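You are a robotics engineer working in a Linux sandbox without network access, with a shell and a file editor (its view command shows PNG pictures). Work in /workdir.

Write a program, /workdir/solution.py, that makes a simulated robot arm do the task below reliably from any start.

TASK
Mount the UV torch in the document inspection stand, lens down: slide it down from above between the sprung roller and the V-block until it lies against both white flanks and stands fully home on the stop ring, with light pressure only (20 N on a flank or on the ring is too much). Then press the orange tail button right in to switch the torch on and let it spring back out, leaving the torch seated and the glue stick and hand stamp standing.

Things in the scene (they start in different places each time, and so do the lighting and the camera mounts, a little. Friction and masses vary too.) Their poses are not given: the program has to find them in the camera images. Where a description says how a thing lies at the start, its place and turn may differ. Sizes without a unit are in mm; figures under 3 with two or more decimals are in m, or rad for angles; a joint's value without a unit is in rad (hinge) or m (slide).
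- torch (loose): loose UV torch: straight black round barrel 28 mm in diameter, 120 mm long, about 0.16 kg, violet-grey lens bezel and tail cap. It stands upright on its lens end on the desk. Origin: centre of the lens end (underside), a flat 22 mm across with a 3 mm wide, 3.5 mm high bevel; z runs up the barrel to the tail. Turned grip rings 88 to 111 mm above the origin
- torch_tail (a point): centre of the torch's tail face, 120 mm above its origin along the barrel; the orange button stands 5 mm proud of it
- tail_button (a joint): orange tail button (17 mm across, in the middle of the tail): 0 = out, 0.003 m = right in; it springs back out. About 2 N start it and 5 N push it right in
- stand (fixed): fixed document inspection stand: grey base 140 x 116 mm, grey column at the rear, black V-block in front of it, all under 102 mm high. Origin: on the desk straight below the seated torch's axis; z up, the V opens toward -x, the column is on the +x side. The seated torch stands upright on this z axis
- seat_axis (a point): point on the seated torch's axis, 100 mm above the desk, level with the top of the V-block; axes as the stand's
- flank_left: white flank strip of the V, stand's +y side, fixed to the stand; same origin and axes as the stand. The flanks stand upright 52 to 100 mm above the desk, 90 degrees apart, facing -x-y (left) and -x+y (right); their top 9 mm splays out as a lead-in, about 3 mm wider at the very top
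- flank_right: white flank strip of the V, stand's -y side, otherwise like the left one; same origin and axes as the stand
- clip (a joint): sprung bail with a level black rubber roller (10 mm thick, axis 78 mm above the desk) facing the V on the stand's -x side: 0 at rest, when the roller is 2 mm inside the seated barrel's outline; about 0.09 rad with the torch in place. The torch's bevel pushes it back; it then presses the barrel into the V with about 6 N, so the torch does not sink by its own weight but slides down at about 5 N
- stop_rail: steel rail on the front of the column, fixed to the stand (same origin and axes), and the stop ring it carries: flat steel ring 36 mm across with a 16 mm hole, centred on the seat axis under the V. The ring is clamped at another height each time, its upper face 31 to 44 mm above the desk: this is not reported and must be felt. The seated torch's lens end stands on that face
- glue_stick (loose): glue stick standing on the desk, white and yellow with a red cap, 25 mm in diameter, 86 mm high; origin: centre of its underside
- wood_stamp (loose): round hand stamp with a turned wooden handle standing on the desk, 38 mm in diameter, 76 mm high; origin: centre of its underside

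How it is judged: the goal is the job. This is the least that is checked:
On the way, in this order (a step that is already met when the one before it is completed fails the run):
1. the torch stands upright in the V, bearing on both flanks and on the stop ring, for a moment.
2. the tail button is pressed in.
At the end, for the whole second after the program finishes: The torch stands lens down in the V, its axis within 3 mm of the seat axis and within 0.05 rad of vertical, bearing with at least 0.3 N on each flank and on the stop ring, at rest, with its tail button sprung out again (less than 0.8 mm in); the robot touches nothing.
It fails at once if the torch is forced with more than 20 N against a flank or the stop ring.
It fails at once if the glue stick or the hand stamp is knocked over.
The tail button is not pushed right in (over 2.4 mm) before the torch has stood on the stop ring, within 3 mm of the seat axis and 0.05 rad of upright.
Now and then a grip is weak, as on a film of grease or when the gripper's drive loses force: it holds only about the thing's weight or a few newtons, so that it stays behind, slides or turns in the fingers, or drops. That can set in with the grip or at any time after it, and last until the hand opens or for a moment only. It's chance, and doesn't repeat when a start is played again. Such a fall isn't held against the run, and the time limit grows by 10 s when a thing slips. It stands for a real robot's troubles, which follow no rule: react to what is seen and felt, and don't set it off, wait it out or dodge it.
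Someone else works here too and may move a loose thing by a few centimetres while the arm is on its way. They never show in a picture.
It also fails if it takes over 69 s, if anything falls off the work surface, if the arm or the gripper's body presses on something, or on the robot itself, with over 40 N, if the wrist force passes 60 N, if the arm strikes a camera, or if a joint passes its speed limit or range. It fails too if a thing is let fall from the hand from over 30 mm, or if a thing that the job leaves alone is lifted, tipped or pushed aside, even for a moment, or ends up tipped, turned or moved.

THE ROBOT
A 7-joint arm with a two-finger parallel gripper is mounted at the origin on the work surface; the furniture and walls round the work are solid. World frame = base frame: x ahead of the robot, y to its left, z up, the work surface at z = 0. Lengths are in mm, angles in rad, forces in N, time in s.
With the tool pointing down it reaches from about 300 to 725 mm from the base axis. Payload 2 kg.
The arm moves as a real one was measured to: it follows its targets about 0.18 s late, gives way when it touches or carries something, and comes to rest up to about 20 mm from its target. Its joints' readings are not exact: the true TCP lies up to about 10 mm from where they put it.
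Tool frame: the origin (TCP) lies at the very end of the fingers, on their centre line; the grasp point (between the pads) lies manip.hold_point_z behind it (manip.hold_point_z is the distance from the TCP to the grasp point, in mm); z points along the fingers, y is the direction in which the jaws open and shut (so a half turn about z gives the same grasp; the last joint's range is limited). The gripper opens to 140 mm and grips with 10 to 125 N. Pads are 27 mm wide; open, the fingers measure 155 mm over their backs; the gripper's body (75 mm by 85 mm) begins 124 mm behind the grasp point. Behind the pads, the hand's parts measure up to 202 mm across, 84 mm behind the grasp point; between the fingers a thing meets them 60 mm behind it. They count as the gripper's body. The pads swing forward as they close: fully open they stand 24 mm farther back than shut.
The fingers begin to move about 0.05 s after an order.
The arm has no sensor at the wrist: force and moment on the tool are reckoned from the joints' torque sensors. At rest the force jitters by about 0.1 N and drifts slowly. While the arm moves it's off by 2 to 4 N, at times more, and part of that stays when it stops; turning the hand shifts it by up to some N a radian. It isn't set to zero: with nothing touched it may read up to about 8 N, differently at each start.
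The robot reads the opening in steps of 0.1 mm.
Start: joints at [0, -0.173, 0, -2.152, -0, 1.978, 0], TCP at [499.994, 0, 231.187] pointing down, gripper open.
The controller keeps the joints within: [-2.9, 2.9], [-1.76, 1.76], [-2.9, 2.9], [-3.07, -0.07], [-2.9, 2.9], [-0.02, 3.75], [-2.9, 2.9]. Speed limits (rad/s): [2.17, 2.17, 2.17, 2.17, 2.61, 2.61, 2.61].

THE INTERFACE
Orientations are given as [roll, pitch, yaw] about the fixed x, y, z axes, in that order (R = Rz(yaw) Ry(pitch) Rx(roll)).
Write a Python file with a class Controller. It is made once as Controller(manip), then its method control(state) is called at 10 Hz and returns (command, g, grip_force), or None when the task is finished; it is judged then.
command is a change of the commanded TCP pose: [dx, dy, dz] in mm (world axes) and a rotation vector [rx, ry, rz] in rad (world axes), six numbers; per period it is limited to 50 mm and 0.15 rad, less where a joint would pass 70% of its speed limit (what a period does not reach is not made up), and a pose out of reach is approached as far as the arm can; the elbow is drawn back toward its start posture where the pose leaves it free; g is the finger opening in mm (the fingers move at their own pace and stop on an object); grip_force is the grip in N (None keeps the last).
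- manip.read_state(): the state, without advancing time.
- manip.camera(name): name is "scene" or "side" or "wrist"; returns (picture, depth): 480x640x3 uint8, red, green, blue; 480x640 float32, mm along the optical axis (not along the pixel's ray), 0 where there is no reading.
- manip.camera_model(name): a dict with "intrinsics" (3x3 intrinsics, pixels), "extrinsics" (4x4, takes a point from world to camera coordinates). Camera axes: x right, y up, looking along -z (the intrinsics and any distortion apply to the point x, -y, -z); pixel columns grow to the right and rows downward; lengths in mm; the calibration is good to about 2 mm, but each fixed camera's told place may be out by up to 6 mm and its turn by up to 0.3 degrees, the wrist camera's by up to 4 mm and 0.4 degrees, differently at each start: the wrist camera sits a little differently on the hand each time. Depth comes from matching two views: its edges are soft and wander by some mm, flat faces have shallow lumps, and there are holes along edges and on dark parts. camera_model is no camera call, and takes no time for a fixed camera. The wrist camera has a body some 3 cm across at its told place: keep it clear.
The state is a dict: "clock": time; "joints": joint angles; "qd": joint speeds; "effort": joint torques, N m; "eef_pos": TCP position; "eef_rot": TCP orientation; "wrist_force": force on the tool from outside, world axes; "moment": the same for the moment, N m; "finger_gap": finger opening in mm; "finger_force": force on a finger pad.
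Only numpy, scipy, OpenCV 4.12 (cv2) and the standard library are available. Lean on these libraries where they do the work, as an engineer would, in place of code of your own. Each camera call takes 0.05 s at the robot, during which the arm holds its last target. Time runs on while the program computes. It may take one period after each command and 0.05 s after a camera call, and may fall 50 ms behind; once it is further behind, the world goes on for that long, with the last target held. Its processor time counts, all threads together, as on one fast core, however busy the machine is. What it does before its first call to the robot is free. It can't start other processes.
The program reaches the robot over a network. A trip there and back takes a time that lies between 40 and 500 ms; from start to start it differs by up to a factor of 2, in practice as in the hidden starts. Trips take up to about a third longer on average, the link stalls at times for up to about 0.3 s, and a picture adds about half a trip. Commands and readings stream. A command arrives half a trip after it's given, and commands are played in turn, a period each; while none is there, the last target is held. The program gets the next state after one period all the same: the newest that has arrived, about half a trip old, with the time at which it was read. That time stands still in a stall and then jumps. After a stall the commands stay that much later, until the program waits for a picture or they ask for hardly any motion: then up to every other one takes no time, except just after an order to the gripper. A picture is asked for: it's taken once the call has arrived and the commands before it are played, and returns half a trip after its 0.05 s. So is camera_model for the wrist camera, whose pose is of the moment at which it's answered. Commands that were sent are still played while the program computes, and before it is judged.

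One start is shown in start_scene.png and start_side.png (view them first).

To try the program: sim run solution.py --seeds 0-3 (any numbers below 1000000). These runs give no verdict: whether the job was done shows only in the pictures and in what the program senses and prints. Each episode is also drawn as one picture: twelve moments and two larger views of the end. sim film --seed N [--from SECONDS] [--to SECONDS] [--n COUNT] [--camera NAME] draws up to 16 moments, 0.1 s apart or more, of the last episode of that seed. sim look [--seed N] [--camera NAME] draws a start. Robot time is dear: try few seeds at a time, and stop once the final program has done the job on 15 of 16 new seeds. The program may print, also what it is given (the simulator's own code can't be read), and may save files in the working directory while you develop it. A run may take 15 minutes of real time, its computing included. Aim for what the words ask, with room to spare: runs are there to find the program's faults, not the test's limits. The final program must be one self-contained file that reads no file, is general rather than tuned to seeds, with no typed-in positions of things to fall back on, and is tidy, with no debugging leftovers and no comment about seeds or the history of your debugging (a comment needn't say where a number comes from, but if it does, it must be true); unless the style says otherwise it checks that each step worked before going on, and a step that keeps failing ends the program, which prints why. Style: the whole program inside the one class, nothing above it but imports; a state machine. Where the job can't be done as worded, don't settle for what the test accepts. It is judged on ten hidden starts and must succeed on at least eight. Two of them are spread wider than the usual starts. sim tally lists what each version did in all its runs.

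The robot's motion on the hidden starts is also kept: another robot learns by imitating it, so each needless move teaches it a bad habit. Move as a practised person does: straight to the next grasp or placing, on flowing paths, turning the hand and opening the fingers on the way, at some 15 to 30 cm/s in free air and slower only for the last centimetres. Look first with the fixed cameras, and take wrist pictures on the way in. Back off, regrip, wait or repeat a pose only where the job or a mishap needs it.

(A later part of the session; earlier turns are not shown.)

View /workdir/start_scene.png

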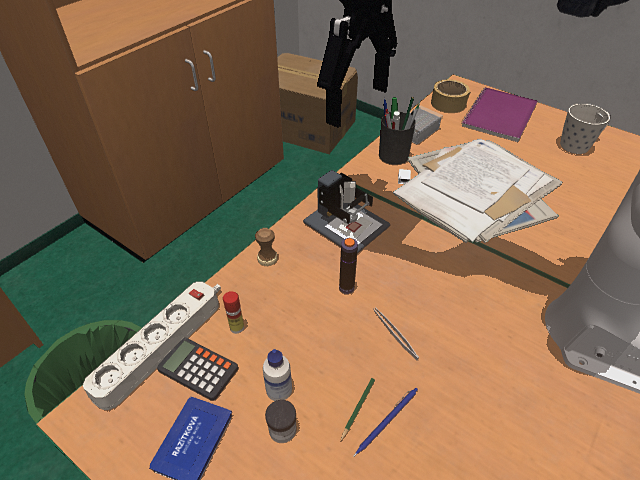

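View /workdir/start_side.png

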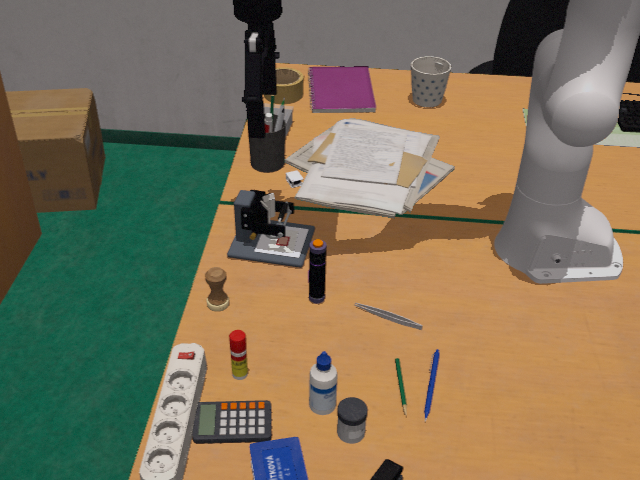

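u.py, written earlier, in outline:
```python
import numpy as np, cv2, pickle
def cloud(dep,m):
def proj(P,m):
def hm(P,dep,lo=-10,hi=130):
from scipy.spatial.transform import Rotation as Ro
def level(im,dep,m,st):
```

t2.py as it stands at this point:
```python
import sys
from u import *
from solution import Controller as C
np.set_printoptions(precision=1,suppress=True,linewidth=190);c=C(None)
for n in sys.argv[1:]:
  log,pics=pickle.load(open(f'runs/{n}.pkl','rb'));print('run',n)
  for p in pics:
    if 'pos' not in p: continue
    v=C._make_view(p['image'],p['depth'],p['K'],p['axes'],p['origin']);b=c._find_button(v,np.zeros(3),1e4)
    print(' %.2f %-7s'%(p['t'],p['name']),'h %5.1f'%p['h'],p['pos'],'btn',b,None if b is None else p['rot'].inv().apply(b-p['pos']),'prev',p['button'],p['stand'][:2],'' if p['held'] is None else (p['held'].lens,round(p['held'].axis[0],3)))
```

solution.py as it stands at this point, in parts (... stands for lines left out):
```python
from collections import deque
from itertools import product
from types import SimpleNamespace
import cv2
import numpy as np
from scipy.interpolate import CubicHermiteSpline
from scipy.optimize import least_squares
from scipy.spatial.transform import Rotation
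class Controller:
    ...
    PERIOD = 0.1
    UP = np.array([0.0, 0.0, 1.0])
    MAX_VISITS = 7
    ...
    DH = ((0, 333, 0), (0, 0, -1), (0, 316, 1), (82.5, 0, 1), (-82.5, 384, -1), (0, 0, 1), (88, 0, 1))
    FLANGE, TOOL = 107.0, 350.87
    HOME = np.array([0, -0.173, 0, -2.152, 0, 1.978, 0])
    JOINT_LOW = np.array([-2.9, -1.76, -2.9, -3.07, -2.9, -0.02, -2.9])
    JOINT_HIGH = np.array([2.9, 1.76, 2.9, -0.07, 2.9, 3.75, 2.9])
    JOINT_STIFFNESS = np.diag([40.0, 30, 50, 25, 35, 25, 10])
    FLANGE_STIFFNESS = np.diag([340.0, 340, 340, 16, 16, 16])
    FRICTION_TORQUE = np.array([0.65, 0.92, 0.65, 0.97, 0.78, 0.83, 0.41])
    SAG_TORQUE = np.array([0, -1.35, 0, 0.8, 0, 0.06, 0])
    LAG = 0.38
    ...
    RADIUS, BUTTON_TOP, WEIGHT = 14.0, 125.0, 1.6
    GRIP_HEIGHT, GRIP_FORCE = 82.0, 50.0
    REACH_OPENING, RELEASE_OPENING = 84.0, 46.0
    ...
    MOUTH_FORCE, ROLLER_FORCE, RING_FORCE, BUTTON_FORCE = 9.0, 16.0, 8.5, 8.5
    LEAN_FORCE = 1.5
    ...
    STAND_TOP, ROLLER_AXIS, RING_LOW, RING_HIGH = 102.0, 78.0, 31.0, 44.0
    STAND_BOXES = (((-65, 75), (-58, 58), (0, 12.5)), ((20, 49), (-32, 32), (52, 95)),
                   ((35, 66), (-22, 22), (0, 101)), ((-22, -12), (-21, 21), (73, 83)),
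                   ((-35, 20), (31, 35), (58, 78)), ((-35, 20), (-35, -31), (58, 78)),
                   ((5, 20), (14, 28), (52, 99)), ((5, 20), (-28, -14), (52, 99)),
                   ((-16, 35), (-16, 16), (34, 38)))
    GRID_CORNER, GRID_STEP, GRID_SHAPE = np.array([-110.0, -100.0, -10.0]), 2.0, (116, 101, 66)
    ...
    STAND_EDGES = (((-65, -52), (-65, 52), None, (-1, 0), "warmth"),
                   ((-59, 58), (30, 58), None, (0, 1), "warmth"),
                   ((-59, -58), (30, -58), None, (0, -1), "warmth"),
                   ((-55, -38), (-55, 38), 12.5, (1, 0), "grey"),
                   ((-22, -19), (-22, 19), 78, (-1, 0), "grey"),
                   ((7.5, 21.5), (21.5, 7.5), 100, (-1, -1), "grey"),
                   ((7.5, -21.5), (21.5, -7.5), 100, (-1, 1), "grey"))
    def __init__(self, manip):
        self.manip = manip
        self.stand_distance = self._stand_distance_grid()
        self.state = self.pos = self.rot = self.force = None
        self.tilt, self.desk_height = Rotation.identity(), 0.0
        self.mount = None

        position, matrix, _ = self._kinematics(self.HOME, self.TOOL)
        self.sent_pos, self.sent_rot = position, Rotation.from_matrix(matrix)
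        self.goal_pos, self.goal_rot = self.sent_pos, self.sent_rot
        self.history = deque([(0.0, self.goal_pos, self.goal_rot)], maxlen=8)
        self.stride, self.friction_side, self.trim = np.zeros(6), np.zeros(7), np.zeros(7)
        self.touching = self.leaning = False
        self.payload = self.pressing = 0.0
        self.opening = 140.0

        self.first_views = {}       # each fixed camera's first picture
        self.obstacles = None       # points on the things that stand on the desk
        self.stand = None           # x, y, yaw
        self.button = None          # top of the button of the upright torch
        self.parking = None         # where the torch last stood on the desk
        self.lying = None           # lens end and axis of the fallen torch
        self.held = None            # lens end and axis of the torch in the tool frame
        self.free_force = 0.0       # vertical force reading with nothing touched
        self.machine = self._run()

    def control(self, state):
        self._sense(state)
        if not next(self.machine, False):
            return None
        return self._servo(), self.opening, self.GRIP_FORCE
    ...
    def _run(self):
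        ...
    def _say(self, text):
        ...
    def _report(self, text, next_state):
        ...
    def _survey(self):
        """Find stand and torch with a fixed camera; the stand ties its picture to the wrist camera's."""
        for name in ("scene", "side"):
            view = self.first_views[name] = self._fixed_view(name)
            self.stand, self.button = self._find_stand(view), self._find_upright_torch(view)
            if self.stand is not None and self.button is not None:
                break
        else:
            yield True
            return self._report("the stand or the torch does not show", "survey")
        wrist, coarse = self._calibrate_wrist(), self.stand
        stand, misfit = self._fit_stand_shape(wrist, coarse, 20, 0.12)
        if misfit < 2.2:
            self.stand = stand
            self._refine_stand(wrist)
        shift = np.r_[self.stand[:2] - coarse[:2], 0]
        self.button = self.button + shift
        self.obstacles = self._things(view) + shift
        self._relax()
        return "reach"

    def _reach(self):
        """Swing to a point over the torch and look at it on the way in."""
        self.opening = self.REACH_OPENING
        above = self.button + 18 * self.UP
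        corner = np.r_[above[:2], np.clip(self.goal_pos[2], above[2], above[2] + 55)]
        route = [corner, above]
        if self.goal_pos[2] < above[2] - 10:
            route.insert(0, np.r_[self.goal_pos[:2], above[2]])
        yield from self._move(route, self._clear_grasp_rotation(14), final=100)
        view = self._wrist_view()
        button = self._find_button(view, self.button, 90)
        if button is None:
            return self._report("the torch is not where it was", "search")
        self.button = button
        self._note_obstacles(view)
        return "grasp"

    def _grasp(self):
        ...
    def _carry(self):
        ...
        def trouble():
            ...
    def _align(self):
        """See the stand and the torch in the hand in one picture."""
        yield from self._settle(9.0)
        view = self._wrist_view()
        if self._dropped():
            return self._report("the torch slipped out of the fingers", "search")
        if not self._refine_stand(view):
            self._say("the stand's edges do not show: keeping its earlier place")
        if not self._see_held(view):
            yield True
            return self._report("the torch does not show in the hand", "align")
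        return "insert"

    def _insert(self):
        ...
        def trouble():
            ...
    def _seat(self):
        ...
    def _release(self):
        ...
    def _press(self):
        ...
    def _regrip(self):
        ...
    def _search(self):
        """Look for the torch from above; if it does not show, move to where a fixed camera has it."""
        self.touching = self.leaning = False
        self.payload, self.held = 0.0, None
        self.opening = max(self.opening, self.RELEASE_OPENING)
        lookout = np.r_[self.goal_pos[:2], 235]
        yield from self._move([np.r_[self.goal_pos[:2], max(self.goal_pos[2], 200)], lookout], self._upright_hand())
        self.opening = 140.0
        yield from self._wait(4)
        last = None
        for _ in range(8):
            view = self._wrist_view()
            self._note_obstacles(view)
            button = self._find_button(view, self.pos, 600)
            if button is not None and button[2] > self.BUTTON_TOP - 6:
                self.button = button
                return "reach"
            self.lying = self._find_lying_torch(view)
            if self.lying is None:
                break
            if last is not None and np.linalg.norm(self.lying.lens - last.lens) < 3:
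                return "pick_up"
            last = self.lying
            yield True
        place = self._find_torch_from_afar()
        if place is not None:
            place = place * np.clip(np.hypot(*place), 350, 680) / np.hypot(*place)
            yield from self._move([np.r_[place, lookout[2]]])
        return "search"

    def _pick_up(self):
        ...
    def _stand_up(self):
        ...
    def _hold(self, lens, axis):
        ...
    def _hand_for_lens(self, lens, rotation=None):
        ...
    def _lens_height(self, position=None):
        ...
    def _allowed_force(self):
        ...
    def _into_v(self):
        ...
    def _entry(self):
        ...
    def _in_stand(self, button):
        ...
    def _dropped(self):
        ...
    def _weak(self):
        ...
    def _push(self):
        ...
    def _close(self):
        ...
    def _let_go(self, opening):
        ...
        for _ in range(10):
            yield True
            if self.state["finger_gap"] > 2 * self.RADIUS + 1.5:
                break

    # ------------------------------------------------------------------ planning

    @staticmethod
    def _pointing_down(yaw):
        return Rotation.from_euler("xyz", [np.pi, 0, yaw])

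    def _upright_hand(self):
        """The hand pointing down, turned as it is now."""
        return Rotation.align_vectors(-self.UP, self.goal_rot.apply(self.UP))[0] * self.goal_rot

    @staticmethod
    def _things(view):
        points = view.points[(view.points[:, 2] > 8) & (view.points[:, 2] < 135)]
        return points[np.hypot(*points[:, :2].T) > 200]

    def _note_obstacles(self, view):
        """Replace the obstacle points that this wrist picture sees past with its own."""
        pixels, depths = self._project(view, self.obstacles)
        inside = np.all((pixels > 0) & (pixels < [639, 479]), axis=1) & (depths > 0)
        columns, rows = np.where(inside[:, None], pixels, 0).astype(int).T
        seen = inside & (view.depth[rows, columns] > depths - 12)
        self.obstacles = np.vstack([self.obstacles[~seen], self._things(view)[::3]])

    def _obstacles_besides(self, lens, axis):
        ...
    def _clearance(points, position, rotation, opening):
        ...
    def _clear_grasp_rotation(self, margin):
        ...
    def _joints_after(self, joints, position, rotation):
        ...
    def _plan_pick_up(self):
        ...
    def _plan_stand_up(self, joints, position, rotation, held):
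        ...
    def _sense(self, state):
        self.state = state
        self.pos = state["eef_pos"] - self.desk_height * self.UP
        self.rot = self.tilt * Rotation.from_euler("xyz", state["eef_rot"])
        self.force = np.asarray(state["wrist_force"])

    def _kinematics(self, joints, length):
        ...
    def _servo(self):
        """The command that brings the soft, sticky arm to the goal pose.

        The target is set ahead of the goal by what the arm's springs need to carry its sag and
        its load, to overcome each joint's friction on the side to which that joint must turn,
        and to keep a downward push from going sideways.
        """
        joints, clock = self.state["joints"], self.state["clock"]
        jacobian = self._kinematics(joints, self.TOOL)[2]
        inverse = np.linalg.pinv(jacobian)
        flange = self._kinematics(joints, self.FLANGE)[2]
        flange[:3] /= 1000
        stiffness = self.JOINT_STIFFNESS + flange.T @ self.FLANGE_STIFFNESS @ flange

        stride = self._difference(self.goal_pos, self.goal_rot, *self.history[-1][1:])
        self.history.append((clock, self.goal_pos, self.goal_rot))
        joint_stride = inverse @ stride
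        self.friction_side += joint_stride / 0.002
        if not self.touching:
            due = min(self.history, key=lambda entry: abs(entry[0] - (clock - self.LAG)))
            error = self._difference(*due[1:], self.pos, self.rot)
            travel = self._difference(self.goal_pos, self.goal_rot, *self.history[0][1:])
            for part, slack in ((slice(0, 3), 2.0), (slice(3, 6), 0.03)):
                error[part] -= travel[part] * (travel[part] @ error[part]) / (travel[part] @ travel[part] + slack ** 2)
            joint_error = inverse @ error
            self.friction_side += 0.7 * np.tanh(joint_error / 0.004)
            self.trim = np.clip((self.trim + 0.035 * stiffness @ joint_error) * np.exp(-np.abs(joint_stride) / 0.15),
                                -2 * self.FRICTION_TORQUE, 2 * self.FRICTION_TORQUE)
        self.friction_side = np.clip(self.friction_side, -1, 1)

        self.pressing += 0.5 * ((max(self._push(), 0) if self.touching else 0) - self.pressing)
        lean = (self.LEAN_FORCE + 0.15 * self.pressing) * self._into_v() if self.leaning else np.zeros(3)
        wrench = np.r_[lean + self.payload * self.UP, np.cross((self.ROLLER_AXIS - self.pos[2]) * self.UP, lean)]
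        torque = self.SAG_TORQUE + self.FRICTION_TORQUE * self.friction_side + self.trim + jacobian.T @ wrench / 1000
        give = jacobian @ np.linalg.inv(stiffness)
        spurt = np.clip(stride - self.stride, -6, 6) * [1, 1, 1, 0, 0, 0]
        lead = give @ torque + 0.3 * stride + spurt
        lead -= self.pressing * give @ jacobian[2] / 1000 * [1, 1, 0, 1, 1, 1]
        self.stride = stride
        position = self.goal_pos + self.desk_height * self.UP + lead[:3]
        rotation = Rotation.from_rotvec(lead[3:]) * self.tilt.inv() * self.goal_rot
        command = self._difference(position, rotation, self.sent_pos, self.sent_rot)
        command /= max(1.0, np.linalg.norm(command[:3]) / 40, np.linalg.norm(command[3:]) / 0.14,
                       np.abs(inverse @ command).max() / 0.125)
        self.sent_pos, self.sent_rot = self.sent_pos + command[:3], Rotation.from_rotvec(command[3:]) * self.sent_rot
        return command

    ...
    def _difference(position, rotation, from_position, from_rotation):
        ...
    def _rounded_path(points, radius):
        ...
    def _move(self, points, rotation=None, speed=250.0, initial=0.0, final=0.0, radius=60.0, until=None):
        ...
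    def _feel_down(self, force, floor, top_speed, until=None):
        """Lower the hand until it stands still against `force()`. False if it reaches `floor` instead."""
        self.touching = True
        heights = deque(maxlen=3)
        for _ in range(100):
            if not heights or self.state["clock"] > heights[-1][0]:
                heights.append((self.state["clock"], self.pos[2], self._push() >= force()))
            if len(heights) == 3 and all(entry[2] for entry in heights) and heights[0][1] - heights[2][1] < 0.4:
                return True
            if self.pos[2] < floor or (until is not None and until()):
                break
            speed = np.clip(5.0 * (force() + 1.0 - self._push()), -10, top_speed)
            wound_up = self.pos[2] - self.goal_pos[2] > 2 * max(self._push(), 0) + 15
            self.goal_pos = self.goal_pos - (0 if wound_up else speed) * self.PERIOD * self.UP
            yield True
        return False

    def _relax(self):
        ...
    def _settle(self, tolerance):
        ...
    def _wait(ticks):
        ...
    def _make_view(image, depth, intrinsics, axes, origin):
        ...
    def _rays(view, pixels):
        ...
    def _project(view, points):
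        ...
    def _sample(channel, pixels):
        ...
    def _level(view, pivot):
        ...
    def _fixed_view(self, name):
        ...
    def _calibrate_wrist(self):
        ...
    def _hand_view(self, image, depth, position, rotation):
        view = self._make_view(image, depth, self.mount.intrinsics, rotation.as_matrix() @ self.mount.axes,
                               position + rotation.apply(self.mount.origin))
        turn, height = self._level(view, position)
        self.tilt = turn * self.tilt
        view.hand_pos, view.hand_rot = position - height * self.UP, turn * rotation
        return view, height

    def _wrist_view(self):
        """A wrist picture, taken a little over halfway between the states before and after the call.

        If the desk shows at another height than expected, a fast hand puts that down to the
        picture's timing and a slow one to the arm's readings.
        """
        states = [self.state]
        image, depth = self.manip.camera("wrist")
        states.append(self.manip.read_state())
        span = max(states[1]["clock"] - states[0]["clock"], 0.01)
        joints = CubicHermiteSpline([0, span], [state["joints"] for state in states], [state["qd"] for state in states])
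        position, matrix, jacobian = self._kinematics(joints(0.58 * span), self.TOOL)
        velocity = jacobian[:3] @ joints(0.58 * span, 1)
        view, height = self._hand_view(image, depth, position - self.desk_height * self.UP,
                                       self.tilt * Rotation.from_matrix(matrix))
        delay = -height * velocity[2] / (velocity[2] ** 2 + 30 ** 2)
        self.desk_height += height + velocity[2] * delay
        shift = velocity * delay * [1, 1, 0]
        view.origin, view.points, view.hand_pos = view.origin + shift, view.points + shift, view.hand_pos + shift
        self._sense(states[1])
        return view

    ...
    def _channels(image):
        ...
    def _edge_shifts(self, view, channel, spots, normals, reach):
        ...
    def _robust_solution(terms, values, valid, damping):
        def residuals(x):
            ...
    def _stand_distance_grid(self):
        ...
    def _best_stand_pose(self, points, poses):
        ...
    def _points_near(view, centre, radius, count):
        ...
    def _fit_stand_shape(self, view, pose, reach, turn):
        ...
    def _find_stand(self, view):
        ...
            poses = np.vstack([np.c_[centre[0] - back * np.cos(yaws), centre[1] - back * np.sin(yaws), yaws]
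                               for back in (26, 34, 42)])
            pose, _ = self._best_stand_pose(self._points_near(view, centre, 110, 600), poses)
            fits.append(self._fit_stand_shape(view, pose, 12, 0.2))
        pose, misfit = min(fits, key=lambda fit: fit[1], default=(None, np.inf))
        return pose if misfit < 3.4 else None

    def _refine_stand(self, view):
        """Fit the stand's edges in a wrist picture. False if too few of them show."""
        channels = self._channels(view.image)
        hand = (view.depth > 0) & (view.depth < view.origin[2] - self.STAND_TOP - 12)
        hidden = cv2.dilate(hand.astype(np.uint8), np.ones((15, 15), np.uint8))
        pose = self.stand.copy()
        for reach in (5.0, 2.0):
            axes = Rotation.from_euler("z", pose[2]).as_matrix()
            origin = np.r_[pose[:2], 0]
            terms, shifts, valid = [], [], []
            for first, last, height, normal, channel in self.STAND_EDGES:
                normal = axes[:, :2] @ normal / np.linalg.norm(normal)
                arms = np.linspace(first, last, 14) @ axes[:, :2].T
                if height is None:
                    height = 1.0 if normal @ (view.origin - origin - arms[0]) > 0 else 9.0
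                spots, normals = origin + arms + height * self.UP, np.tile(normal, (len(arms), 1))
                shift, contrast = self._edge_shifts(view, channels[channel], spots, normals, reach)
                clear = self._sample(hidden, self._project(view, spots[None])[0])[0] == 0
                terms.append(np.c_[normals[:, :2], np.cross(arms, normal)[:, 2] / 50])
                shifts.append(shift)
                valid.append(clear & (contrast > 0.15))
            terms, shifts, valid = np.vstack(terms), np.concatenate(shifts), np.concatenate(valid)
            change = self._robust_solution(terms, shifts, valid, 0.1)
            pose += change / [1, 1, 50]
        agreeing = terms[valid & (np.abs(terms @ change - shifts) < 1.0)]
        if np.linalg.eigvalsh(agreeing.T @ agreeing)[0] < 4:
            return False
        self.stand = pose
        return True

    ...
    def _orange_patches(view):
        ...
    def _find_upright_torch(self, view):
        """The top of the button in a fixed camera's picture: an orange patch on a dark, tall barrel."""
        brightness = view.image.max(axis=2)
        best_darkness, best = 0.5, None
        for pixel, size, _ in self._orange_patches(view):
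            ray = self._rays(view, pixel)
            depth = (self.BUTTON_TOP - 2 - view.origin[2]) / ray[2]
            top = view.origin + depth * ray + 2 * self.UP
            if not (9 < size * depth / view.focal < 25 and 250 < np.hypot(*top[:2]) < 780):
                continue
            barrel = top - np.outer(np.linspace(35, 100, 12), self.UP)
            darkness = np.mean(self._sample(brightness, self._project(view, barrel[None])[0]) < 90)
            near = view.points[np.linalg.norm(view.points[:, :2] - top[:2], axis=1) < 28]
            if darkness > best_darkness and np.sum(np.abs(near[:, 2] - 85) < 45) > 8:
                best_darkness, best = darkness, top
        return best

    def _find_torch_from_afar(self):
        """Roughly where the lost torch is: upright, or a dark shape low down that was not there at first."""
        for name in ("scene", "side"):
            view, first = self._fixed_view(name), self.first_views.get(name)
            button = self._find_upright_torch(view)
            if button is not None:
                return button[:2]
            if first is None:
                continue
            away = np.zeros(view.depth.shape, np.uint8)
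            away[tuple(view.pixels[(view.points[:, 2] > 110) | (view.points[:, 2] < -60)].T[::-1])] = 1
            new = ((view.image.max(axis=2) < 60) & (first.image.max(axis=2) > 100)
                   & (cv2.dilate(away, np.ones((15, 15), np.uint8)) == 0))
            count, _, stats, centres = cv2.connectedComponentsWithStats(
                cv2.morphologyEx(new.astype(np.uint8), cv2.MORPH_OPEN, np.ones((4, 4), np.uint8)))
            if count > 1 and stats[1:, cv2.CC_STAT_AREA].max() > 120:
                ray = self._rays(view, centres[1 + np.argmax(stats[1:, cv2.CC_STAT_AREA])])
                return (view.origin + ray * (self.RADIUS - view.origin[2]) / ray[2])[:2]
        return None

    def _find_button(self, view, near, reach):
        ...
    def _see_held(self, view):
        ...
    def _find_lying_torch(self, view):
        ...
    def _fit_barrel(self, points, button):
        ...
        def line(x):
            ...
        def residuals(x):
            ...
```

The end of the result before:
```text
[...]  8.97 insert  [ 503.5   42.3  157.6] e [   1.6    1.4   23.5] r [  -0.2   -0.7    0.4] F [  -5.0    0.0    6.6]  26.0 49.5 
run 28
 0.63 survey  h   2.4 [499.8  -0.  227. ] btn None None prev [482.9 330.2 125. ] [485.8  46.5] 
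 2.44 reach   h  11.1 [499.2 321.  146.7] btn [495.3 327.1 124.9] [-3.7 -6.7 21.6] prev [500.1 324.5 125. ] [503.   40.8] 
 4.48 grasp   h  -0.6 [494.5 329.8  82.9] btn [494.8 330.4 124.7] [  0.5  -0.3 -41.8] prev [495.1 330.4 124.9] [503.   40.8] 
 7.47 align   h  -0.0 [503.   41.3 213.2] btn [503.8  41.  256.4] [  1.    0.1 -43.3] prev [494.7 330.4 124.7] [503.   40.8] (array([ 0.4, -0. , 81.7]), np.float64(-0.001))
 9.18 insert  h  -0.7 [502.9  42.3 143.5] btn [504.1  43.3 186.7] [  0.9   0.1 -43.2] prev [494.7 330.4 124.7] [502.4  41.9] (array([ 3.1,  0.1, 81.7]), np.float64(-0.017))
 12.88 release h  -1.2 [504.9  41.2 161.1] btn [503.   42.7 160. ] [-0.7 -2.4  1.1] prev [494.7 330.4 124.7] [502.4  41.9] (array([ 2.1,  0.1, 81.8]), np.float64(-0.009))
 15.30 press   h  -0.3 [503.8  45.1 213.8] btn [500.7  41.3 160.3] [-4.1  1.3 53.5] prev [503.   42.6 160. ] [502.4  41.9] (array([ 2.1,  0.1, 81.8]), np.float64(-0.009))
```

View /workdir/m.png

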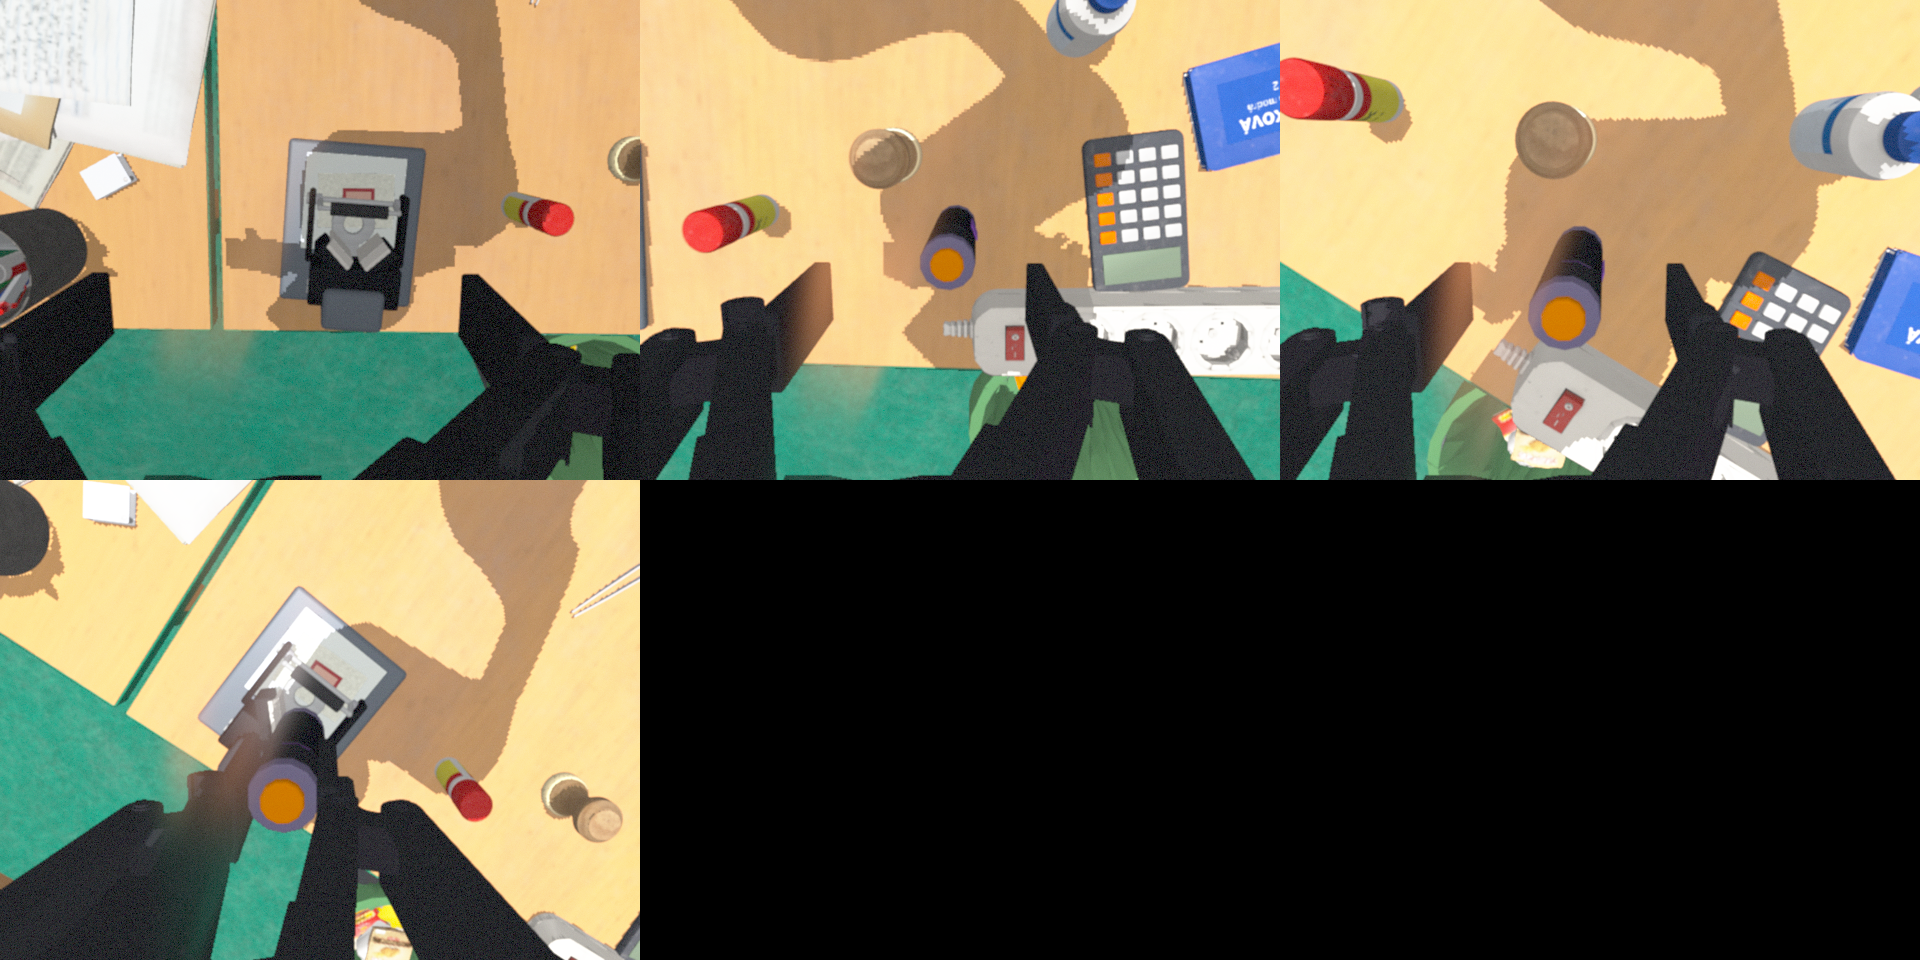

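```bash
cd /workdir; python3 - <<'E'
s=open('solution.py').read()
def rep(a,b,n=1):
    global s
    assert s.count(a)==n,(a,s.count(a)); s=s.replace(a,b)
rep("force() + 1.0 - self._push()","force() + 1.8 - self._push()")
rep("self.tilt, self.desk_height = Rotation.identity(), 0.0","self.tilt, self.desk_height = np.zeros(3), 0.0")
rep("""        self.rot = self.tilt * Rotation.from_euler("xyz", state["eef_rot"])
        self.force = np.asarray(state["wrist_force"])
""","""        self.rot = self._tilt_at(self.pos) * Rotation.from_euler("xyz", state["eef_rot"])
        self.force = np.asarray(state["wrist_force"])

    @staticmethod
    def _bearing(position):
        return Rotation.from_euler("z", np.arctan2(position[1], position[0]))

    def _tilt_at(self, position):
        \"\"\"The error of the hand's reported orientation, which swings round with the arm.\"\"\"
        return Rotation.from_rotvec(self._bearing(position).apply(self.tilt))
""")
rep("self.tilt.inv() * self.goal_rot","self._tilt_at(self.goal_pos).inv() * self.goal_rot")
rep("self.tilt = turn * self.tilt","self.tilt = self.tilt + self._bearing(position).inv().apply(turn.as_rotvec())")
rep("self.tilt * Rotation.from_matrix(matrix))","self._tilt_at(position) * Rotation.from_matrix(matrix))")
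rep("""    @staticmethod
    def _things(view):
        points = view.points[(view.points[:, 2] > 8) & (view.points[:, 2] < 135)]
        return points[np.hypot(*points[:, :2].T) > 200]
""","""    @staticmethod
    def _things(points):
        return points[(points[:, 2] > 8) & (points[:, 2] < 135) & (np.hypot(*points[:, :2].T) > 200)]
""")
rep("self._things(view) + shift","self._things(view.points) + shift")
rep("""        self.obstacles = np.vstack([self.obstacles[~seen], self._things(view)[::3]])
""","""        hand = (view.depth > 0) & (view.depth < np.linalg.norm(self.mount.origin))
        blurred = cv2.dilate(hand.astype(np.uint8), np.ones((25, 25), np.uint8))[tuple(view.pixels.T[::-1])]
        self.obstacles = np.vstack([self.obstacles[~seen], self._things(view.points[blurred == 0])[::3]])
""")
open('solution.py','w').write(s)
E
cat > t3.py <<'E'
from u import *
from types import SimpleNamespace as N
from solution import Controller as C
np.set_printoptions(precision=1,suppress=True,linewidth=190);c=C(None);c.mount=N(origin=np.array([-68,-14,-223.]))
V=lambda p:C._make_view(p['image'],p['depth'],p['K'],p['axes'],p['origin'])
for n in range(1,29):
  log,pics=pickle.load(open(f'runs/{n}.pkl','rb'))
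  sc=V(pics[0]);r=[p for p in pics if p['name']=='reach'][0];b0=c._find_upright_torch(sc);c.stand=r['stand'];c.goal_rot=c._pointing_down(0)
  c.obstacles=c._things(sc.points)+r['button']-b0;c.button=r['button'];o=[]
  for k in (0,1):
    lens=c.button-[0,0,125];P=c._obstacles_besides(lens,c.UP);P=P[P[:,2]>55]
    o+=[c._clearance(P,lens+[0,0,82],c.goal_rot,84),c._clear_grasp_rotation((14,6)[k]).as_euler('xyz')[2]]
    v=V(r);c._note_obstacles(v);c.button=c._find_button(v,c.button,90)
  print(n,c.button,c.stand,np.array(o),'misfit %.1f'%c._fit_stand_shape(sc,c._find_stand(sc),2,.01)[1])
E
python3 t3.py
```

```text
1 [397.3 322.3 124.6] [492.5 158.3   0.1] [29.2  0.  27.6  0. ] misfit 2.3
2 [503.3 236.2 123.9] [483.9  10.1   0.1] [40.1  0.  36.9  0. ] misfit 2.3
3 [558.9 100.3 123.9] [442.7 -15.3   0. ] [49.2  0.  39.2  0. ] misfit 2.6
4 [540.1 284.2 124.8] [451.6  -9.   -0.3] [25.6  0.  23.2  0. ] misfit 2.4
5 [379.8 336.  124.6] [493.7  72.2   0.2] [ 6.4 -0.3  2.5 -0.3] misfit 2.3
6 [514.  261.1 123.9] [452.8  83.7   0.2] [63.6  0.  57.   0. ] misfit 2.3
7 [508.3 288.9 124.7] [474.   50.6  -0.4] [29.5  0.  23.6  0. ] misfit 2.2
8 [508.9 292.3 124.7] [474.   50.6  -0.4] [29.5  0.  23.6  0. ] misfit 2.2
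9 [377.6 339.8 124.6] [493.7  72.2   0.2] [ 6.4 -0.3  3.6 -0.3] misfit 2.3
10 [514.5 262.8 123.9] [452.8  83.7   0.2] [63.6  0.  56.8  0. ] misfit 2.3
11 [404.1 219.9 124.7] [445.   86.8   0. ] [26.5  0.  43.3  0. ] misfit 2.3
12 [456.7 314.8 124.2] [481.9 -10.5   0.2] [40.1  0.  55.2  0. ] misfit 2.5
13 [486.1 117.9 124.3] [456.3  34.1   0. ] [19.1  0.   0.   0.9] misfit 2.7
14 [482.4 316.9 124.5] [447.   25.5  -0.4] [41.9  0.  38.9  0. ] misfit 2.3
15 [468.5 291.7 125. ] [467.1 100.6  -0.5] [53.8  0.  58.2  0. ] misfit 2.2
16 [423.3 183.1 124.2] [454.6  31.5  -0.3] [47.8  0.  56.1  0. ] misfit 2.7
17 [579.3 120.8 124.3] [480.   -3.1   0.2] [51.3  0.  42.2  0. ] misfit 2.2
18 [458.9 232.9 124.1] [494.3   3.5   0.1] [49.7  0.  32.   0. ] misfit 2.4
19 [520.9 179.3 124.6] [480.4 -23.3  -0.1] [100.   0. 100.   0.] misfit 2.3
20 [469.2 278.3 126.2] [465.6  21.6  -0.1] [66.1  0.  62.6  0. ] misfit 2.5
21 [482.4 316.9 124.5] [447.   25.5  -0.4] [41.9  0.  38.9  0. ] misfit 2.3
22 [520.8 179.2 124.6] [480.3 -23.3  -0.1] [100.   0. 100.   0.] misfit 2.3
23 [565.8 221.3 124. ] [476.3  10.3  -0.2] [68.7  0.  76.6  0. ] misfit 2.4
24 [469.2 278.3 126.2] [465.7  21.6  -0.1] [66.1  0.  63.3  0. ] misfit 2.5
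25 [482.4 316.9 124.5] [447.   25.5  -0.4] [41.9  0.  38.9  0. ] misfit 2.3
26 [520.9 179.3 124.6] [480.4 -23.3  -0.1] [100.   0. 100.   0.] misfit 2.3
27 [469.2 278.3 126.2] [465.7  21.6  -0.1] [66.1  0.  63.3  0. ] misfit 2.5
28 [495.3 327.1 124.9] [503.   40.8  -0.1] [39.2  0.  29.9  0. ] misfit 2.4
```

```bash
cd /workdir; python3 - <<'E'
s=open('solution.py').read()
def rep(a,b,n=1):
    global s
    assert s.count(a)==n,(a,s.count(a)); s=s.replace(a,b)
a=s.index('        for name in ("scene", "side"):\n            view = self.first_views');b=s.index('    def _reach')
s=s[:a]+'''        for name in ("scene", "side"):
            view = self.first_views[name] = self._fixed_view(name)
            coarse, button = self._find_stand(view), self._find_upright_torch(view)
            self.stand = coarse if self.stand is None else self.stand
            self.button = self.button if button is None else button
            if self.stand is not None and self.button is not None:
                break
        if self.stand is None:
            yield True
            return self._report("the stand does not show", "survey")
        self.stand_is_exact = self._locate_stand(self._calibrate_wrist())
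        shift = np.zeros(3) if coarse is None else np.r_[self.stand[:2] - coarse[:2], 0]
        self.obstacles = self._things(view.points) + shift
        self._relax()
        if self.button is None:
            return self._report("the torch does not show", "search")
        self.button = self.button + shift
        return "reach"

'''+s[b:]
rep("""        self.button = None          # top""","""        self.stand_is_exact = False  # whether the wrist camera has measured it
        self.button = None          # top""")
rep("""        if not self._refine_stand(view):
            self._say("the stand's edges do not show: keeping its earlier place")
        if not self._see_held(view):
            yield True
            return self._report("the torch does not show in the hand", "align")
        return "insert"
""","""        before = self.stand
        if not (self.stand_is_exact and self._refine_stand(view)):
            self.stand_is_exact = self._locate_stand(view) or self.stand_is_exact
        seen = self._see_held(view)
        if seen and self.stand_is_exact and np.linalg.norm((self.stand - before)[:2]) < 8:
            return "insert"
        yield from self._move([self._hand_for_lens(np.r_[self._entry(), self.STAND_TOP + 28])], speed=100)
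        return self._report("the torch's place over the V is not yet sure", "align")
""")
rep("""    def _refine_stand(self, view):""","""    def _locate_stand(self, view):
        \"\"\"Improve a rough place of the stand with a wrist picture. True if its edges then fit.\"\"\"
        pose, misfit = self._fit_stand_shape(view, self.stand, 22, 0.12)
        if misfit > 2.8:
            return False
        self.stand = pose
        return self._refine_stand(view)

    def _refine_stand(self, view):""")
rep("np.linspace(35, 100, 12)","np.linspace(22, 75, 12)")
rep("[0]) < 90)","[0]) < 105)")
rep("""                return "pick_up"
""","""                self.parking = last.lens[:2] if self.parking is None else self.parking
                return "pick_up"
""")
rep("""        self.first_views = {}       # each fixed camera's first picture
        self.obstacles = None       # points on the things that stand on the desk
        self.stand = None           # x, y, yaw
        self.stand_is_exact = False  # whether the wrist camera has measured it
        self.button = None          # top of the button of the upright torch
        self.parking = None         # where the torch last stood on the desk
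        self.lying = None           # lens end and axis of the fallen torch
        self.held = None            # lens end and axis of the torch in the tool frame
        self.free_force = 0.0       # vertical force reading with nothing touched
""","""        self.first_views = {}        # each fixed camera's first picture
        self.obstacles = None        # points on the things that stand on the desk
        self.stand = None            # x, y, yaw
        self.stand_is_exact = False  # whether the wrist camera has measured it
        self.button = None           # top of the button of the upright torch
        self.parking = None          # where the torch last stood on the desk
        self.lying = None            # lens end and axis of the fallen torch
        self.held = None             # lens end and axis of the torch in the tool frame
        self.free_force = 0.0        # vertical force reading with nothing touched
""")
open('solution.py','w').write(s)
E
cat > t4.py <<'E'
from u import *
from solution import Controller as C
np.set_printoptions(precision=1,suppress=True,linewidth=190);c=C(None);rng=np.random.default_rng(0)
V=lambda p:C._make_view(p['image'],p['depth'],p['K'],p['axes'],p['origin'])
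for n in range(1,29):
  log,pics=pickle.load(open(f'runs/{n}.pkl','rb'));out=[]
  for nm in ('survey','align'):
    r=[p for p in pics if p['name']==nm]
    if not r: continue
    v=V(r[0]);c.stand=[p for p in pics if p['name']=='reach'][0]['stand'].copy();ok=c._refine_stand(v);t=c.stand.copy();o=[]
    for k in range(5):
        c.stand=t+rng.uniform(-1,1,3)*[18,18,.08];mf=c._fit_stand_shape(v,c.stand,22,.12)[1];k=c._locate_stand(v);o.append(np.linalg.norm((c.stand-t)[:2]) if k else -1)
    out+=[ok,np.array(o),'%.1f'%mf]
  print(n,*out,c._find_upright_torch(V(pics[0])))
E
python3 t4.py
```

```text
1 True [0. 0. 0. 0. 0.] 1.5 True [-1. -1.  0.  0.  0.] 1.3 [390.9 321.9 125. ]
2 True [0. 0. 0. 0. 0.] 1.6 True [ 0.  -1.   0.1  0.1  0.1] 1.8 [492.4 237.8 125. ]
3 True [0. 0. 0. 0. 0.] 1.5 True [-1.  0.  0.  0.  0.] 2.1 [563.6  86.4 125. ]
4 True [0. 0. 0. 0. 0.] 1.4 True [-1 -1 -1 -1 -1] inf [510.8 299.8 125. ]
5 True [0.1 0.1 0.1 0.2 0.1] 1.5 True [0.  0.  0.1 0.  0. ] 1.3 [370.1 344.1 125. ]
6 True [0.  0.1 0.1 0.  0. ] 1.8 True [-1.   0.   0.1  0.   0.1] 1.5 [509.9 262.5 125. ]
7 True [0. 0. 0. 0. 0.] 1.4 True [ 0.  0. -1. -1.  0.] 1.2 [492.5 295.7 125. ]
8 True [0. 0. 0. 0. 0.] 1.4 [492.5 295.7 125. ]
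9 True [0.2 0.2 0.1 0.1 0.1] 1.5 True [0. 0. 0. 0. 0.] 2.0 [370.1 344.1 125. ]
10 True [0.  0.1 0.  0.  0. ] 1.6 True [0. 0. 0. 0. 0.] 1.6 [509.9 262.5 125. ]
11 True [0. 0. 0. 0. 0.] 1.6 True [ 0. -1. -1. -1. -1.] inf [394.  203.2 125. ]
12 True [0. 0. 0. 0. 0.] 1.5 True [ 0. -1.  0. -1.  0.] 1.6 [463.5 326.2 125. ]
13 True [0.  0.  0.1 0.  0. ] 1.5 True [0. 0. 0. 0. 0.] 1.3 [489.6 147.2 125. ]
14 True [0. 0. 0. 0. 0.] 1.4 True [ 0.  0.  0. -1.  0.] 1.3 [471.2 322.7 125. ]
15 True [0.  0.1 0.1 0.  0.1] 1.5 True [0. 0. 0. 0. 0.] 1.3 [457.8 290.2 125. ]
16 True [0. 0. 0. 0. 0.] 1.5 True [-1 -1 -1 -1 -1] inf [408.1 182.7 125. ]
17 True [0. 0. 0. 0. 0.] 1.7 True [0.1 0.  0.  0.1 0. ] 1.5 [571. 128. 125.]
18 True [0. 0. 0. 0. 0.] 1.5 True [0.  0.1 0.  0.6 0. ] 1.4 [434.6 237.7 125. ]
19 True [0. 0. 0. 0. 0.] 1.8 True [-1. -1. -1.  0. -1.] inf [516.1 183.6 125. ]
20 True [0. 0. 0. 0. 0.] 1.3 True [-1. -1.  0. -1. -1.] inf [456.9 273.7 125. ]
21 True [0. 0. 0. 0. 0.] 1.3 True [ 0. -1. -1. -1.  0.] 1.3 [471.2 322.7 125. ]
22 True [0. 0. 0. 0. 0.] 1.4 True [-1 -1 -1 -1 -1] inf [516.1 183.6 125. ]
23 True [0.  0.1 0.  0.  0.1] 1.4 True [ 0.1 -1.  -1.  -1.   0.1] 1.5 [525.4 204.8 125. ]
24 True [0. 0. 0. 0. 0.] 1.4 True [-1.  0.  0.  0.  0.] 1.4 [456.9 273.7 125. ]
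25 True [0. 0. 0. 0. 0.] 1.4 True [-1. -1.  0. -1. -1.] inf [471.2 322.7 125. ]
26 True [0. 0. 0. 0. 0.] 1.3 True [-1 -1 -1 -1 -1] inf [516.1 183.6 125. ]
27 True [0. 0. 0. 0. 0.] 1.3 True [-1.  0.  0. -1. -1.] inf [456.9 273.7 125. ]
28 True [0. 0. 0. 0. 0.] 1.5 True [ 0.  -1.   0.   0.   0.1] 1.3 [482.9 330.2 125. ]
```

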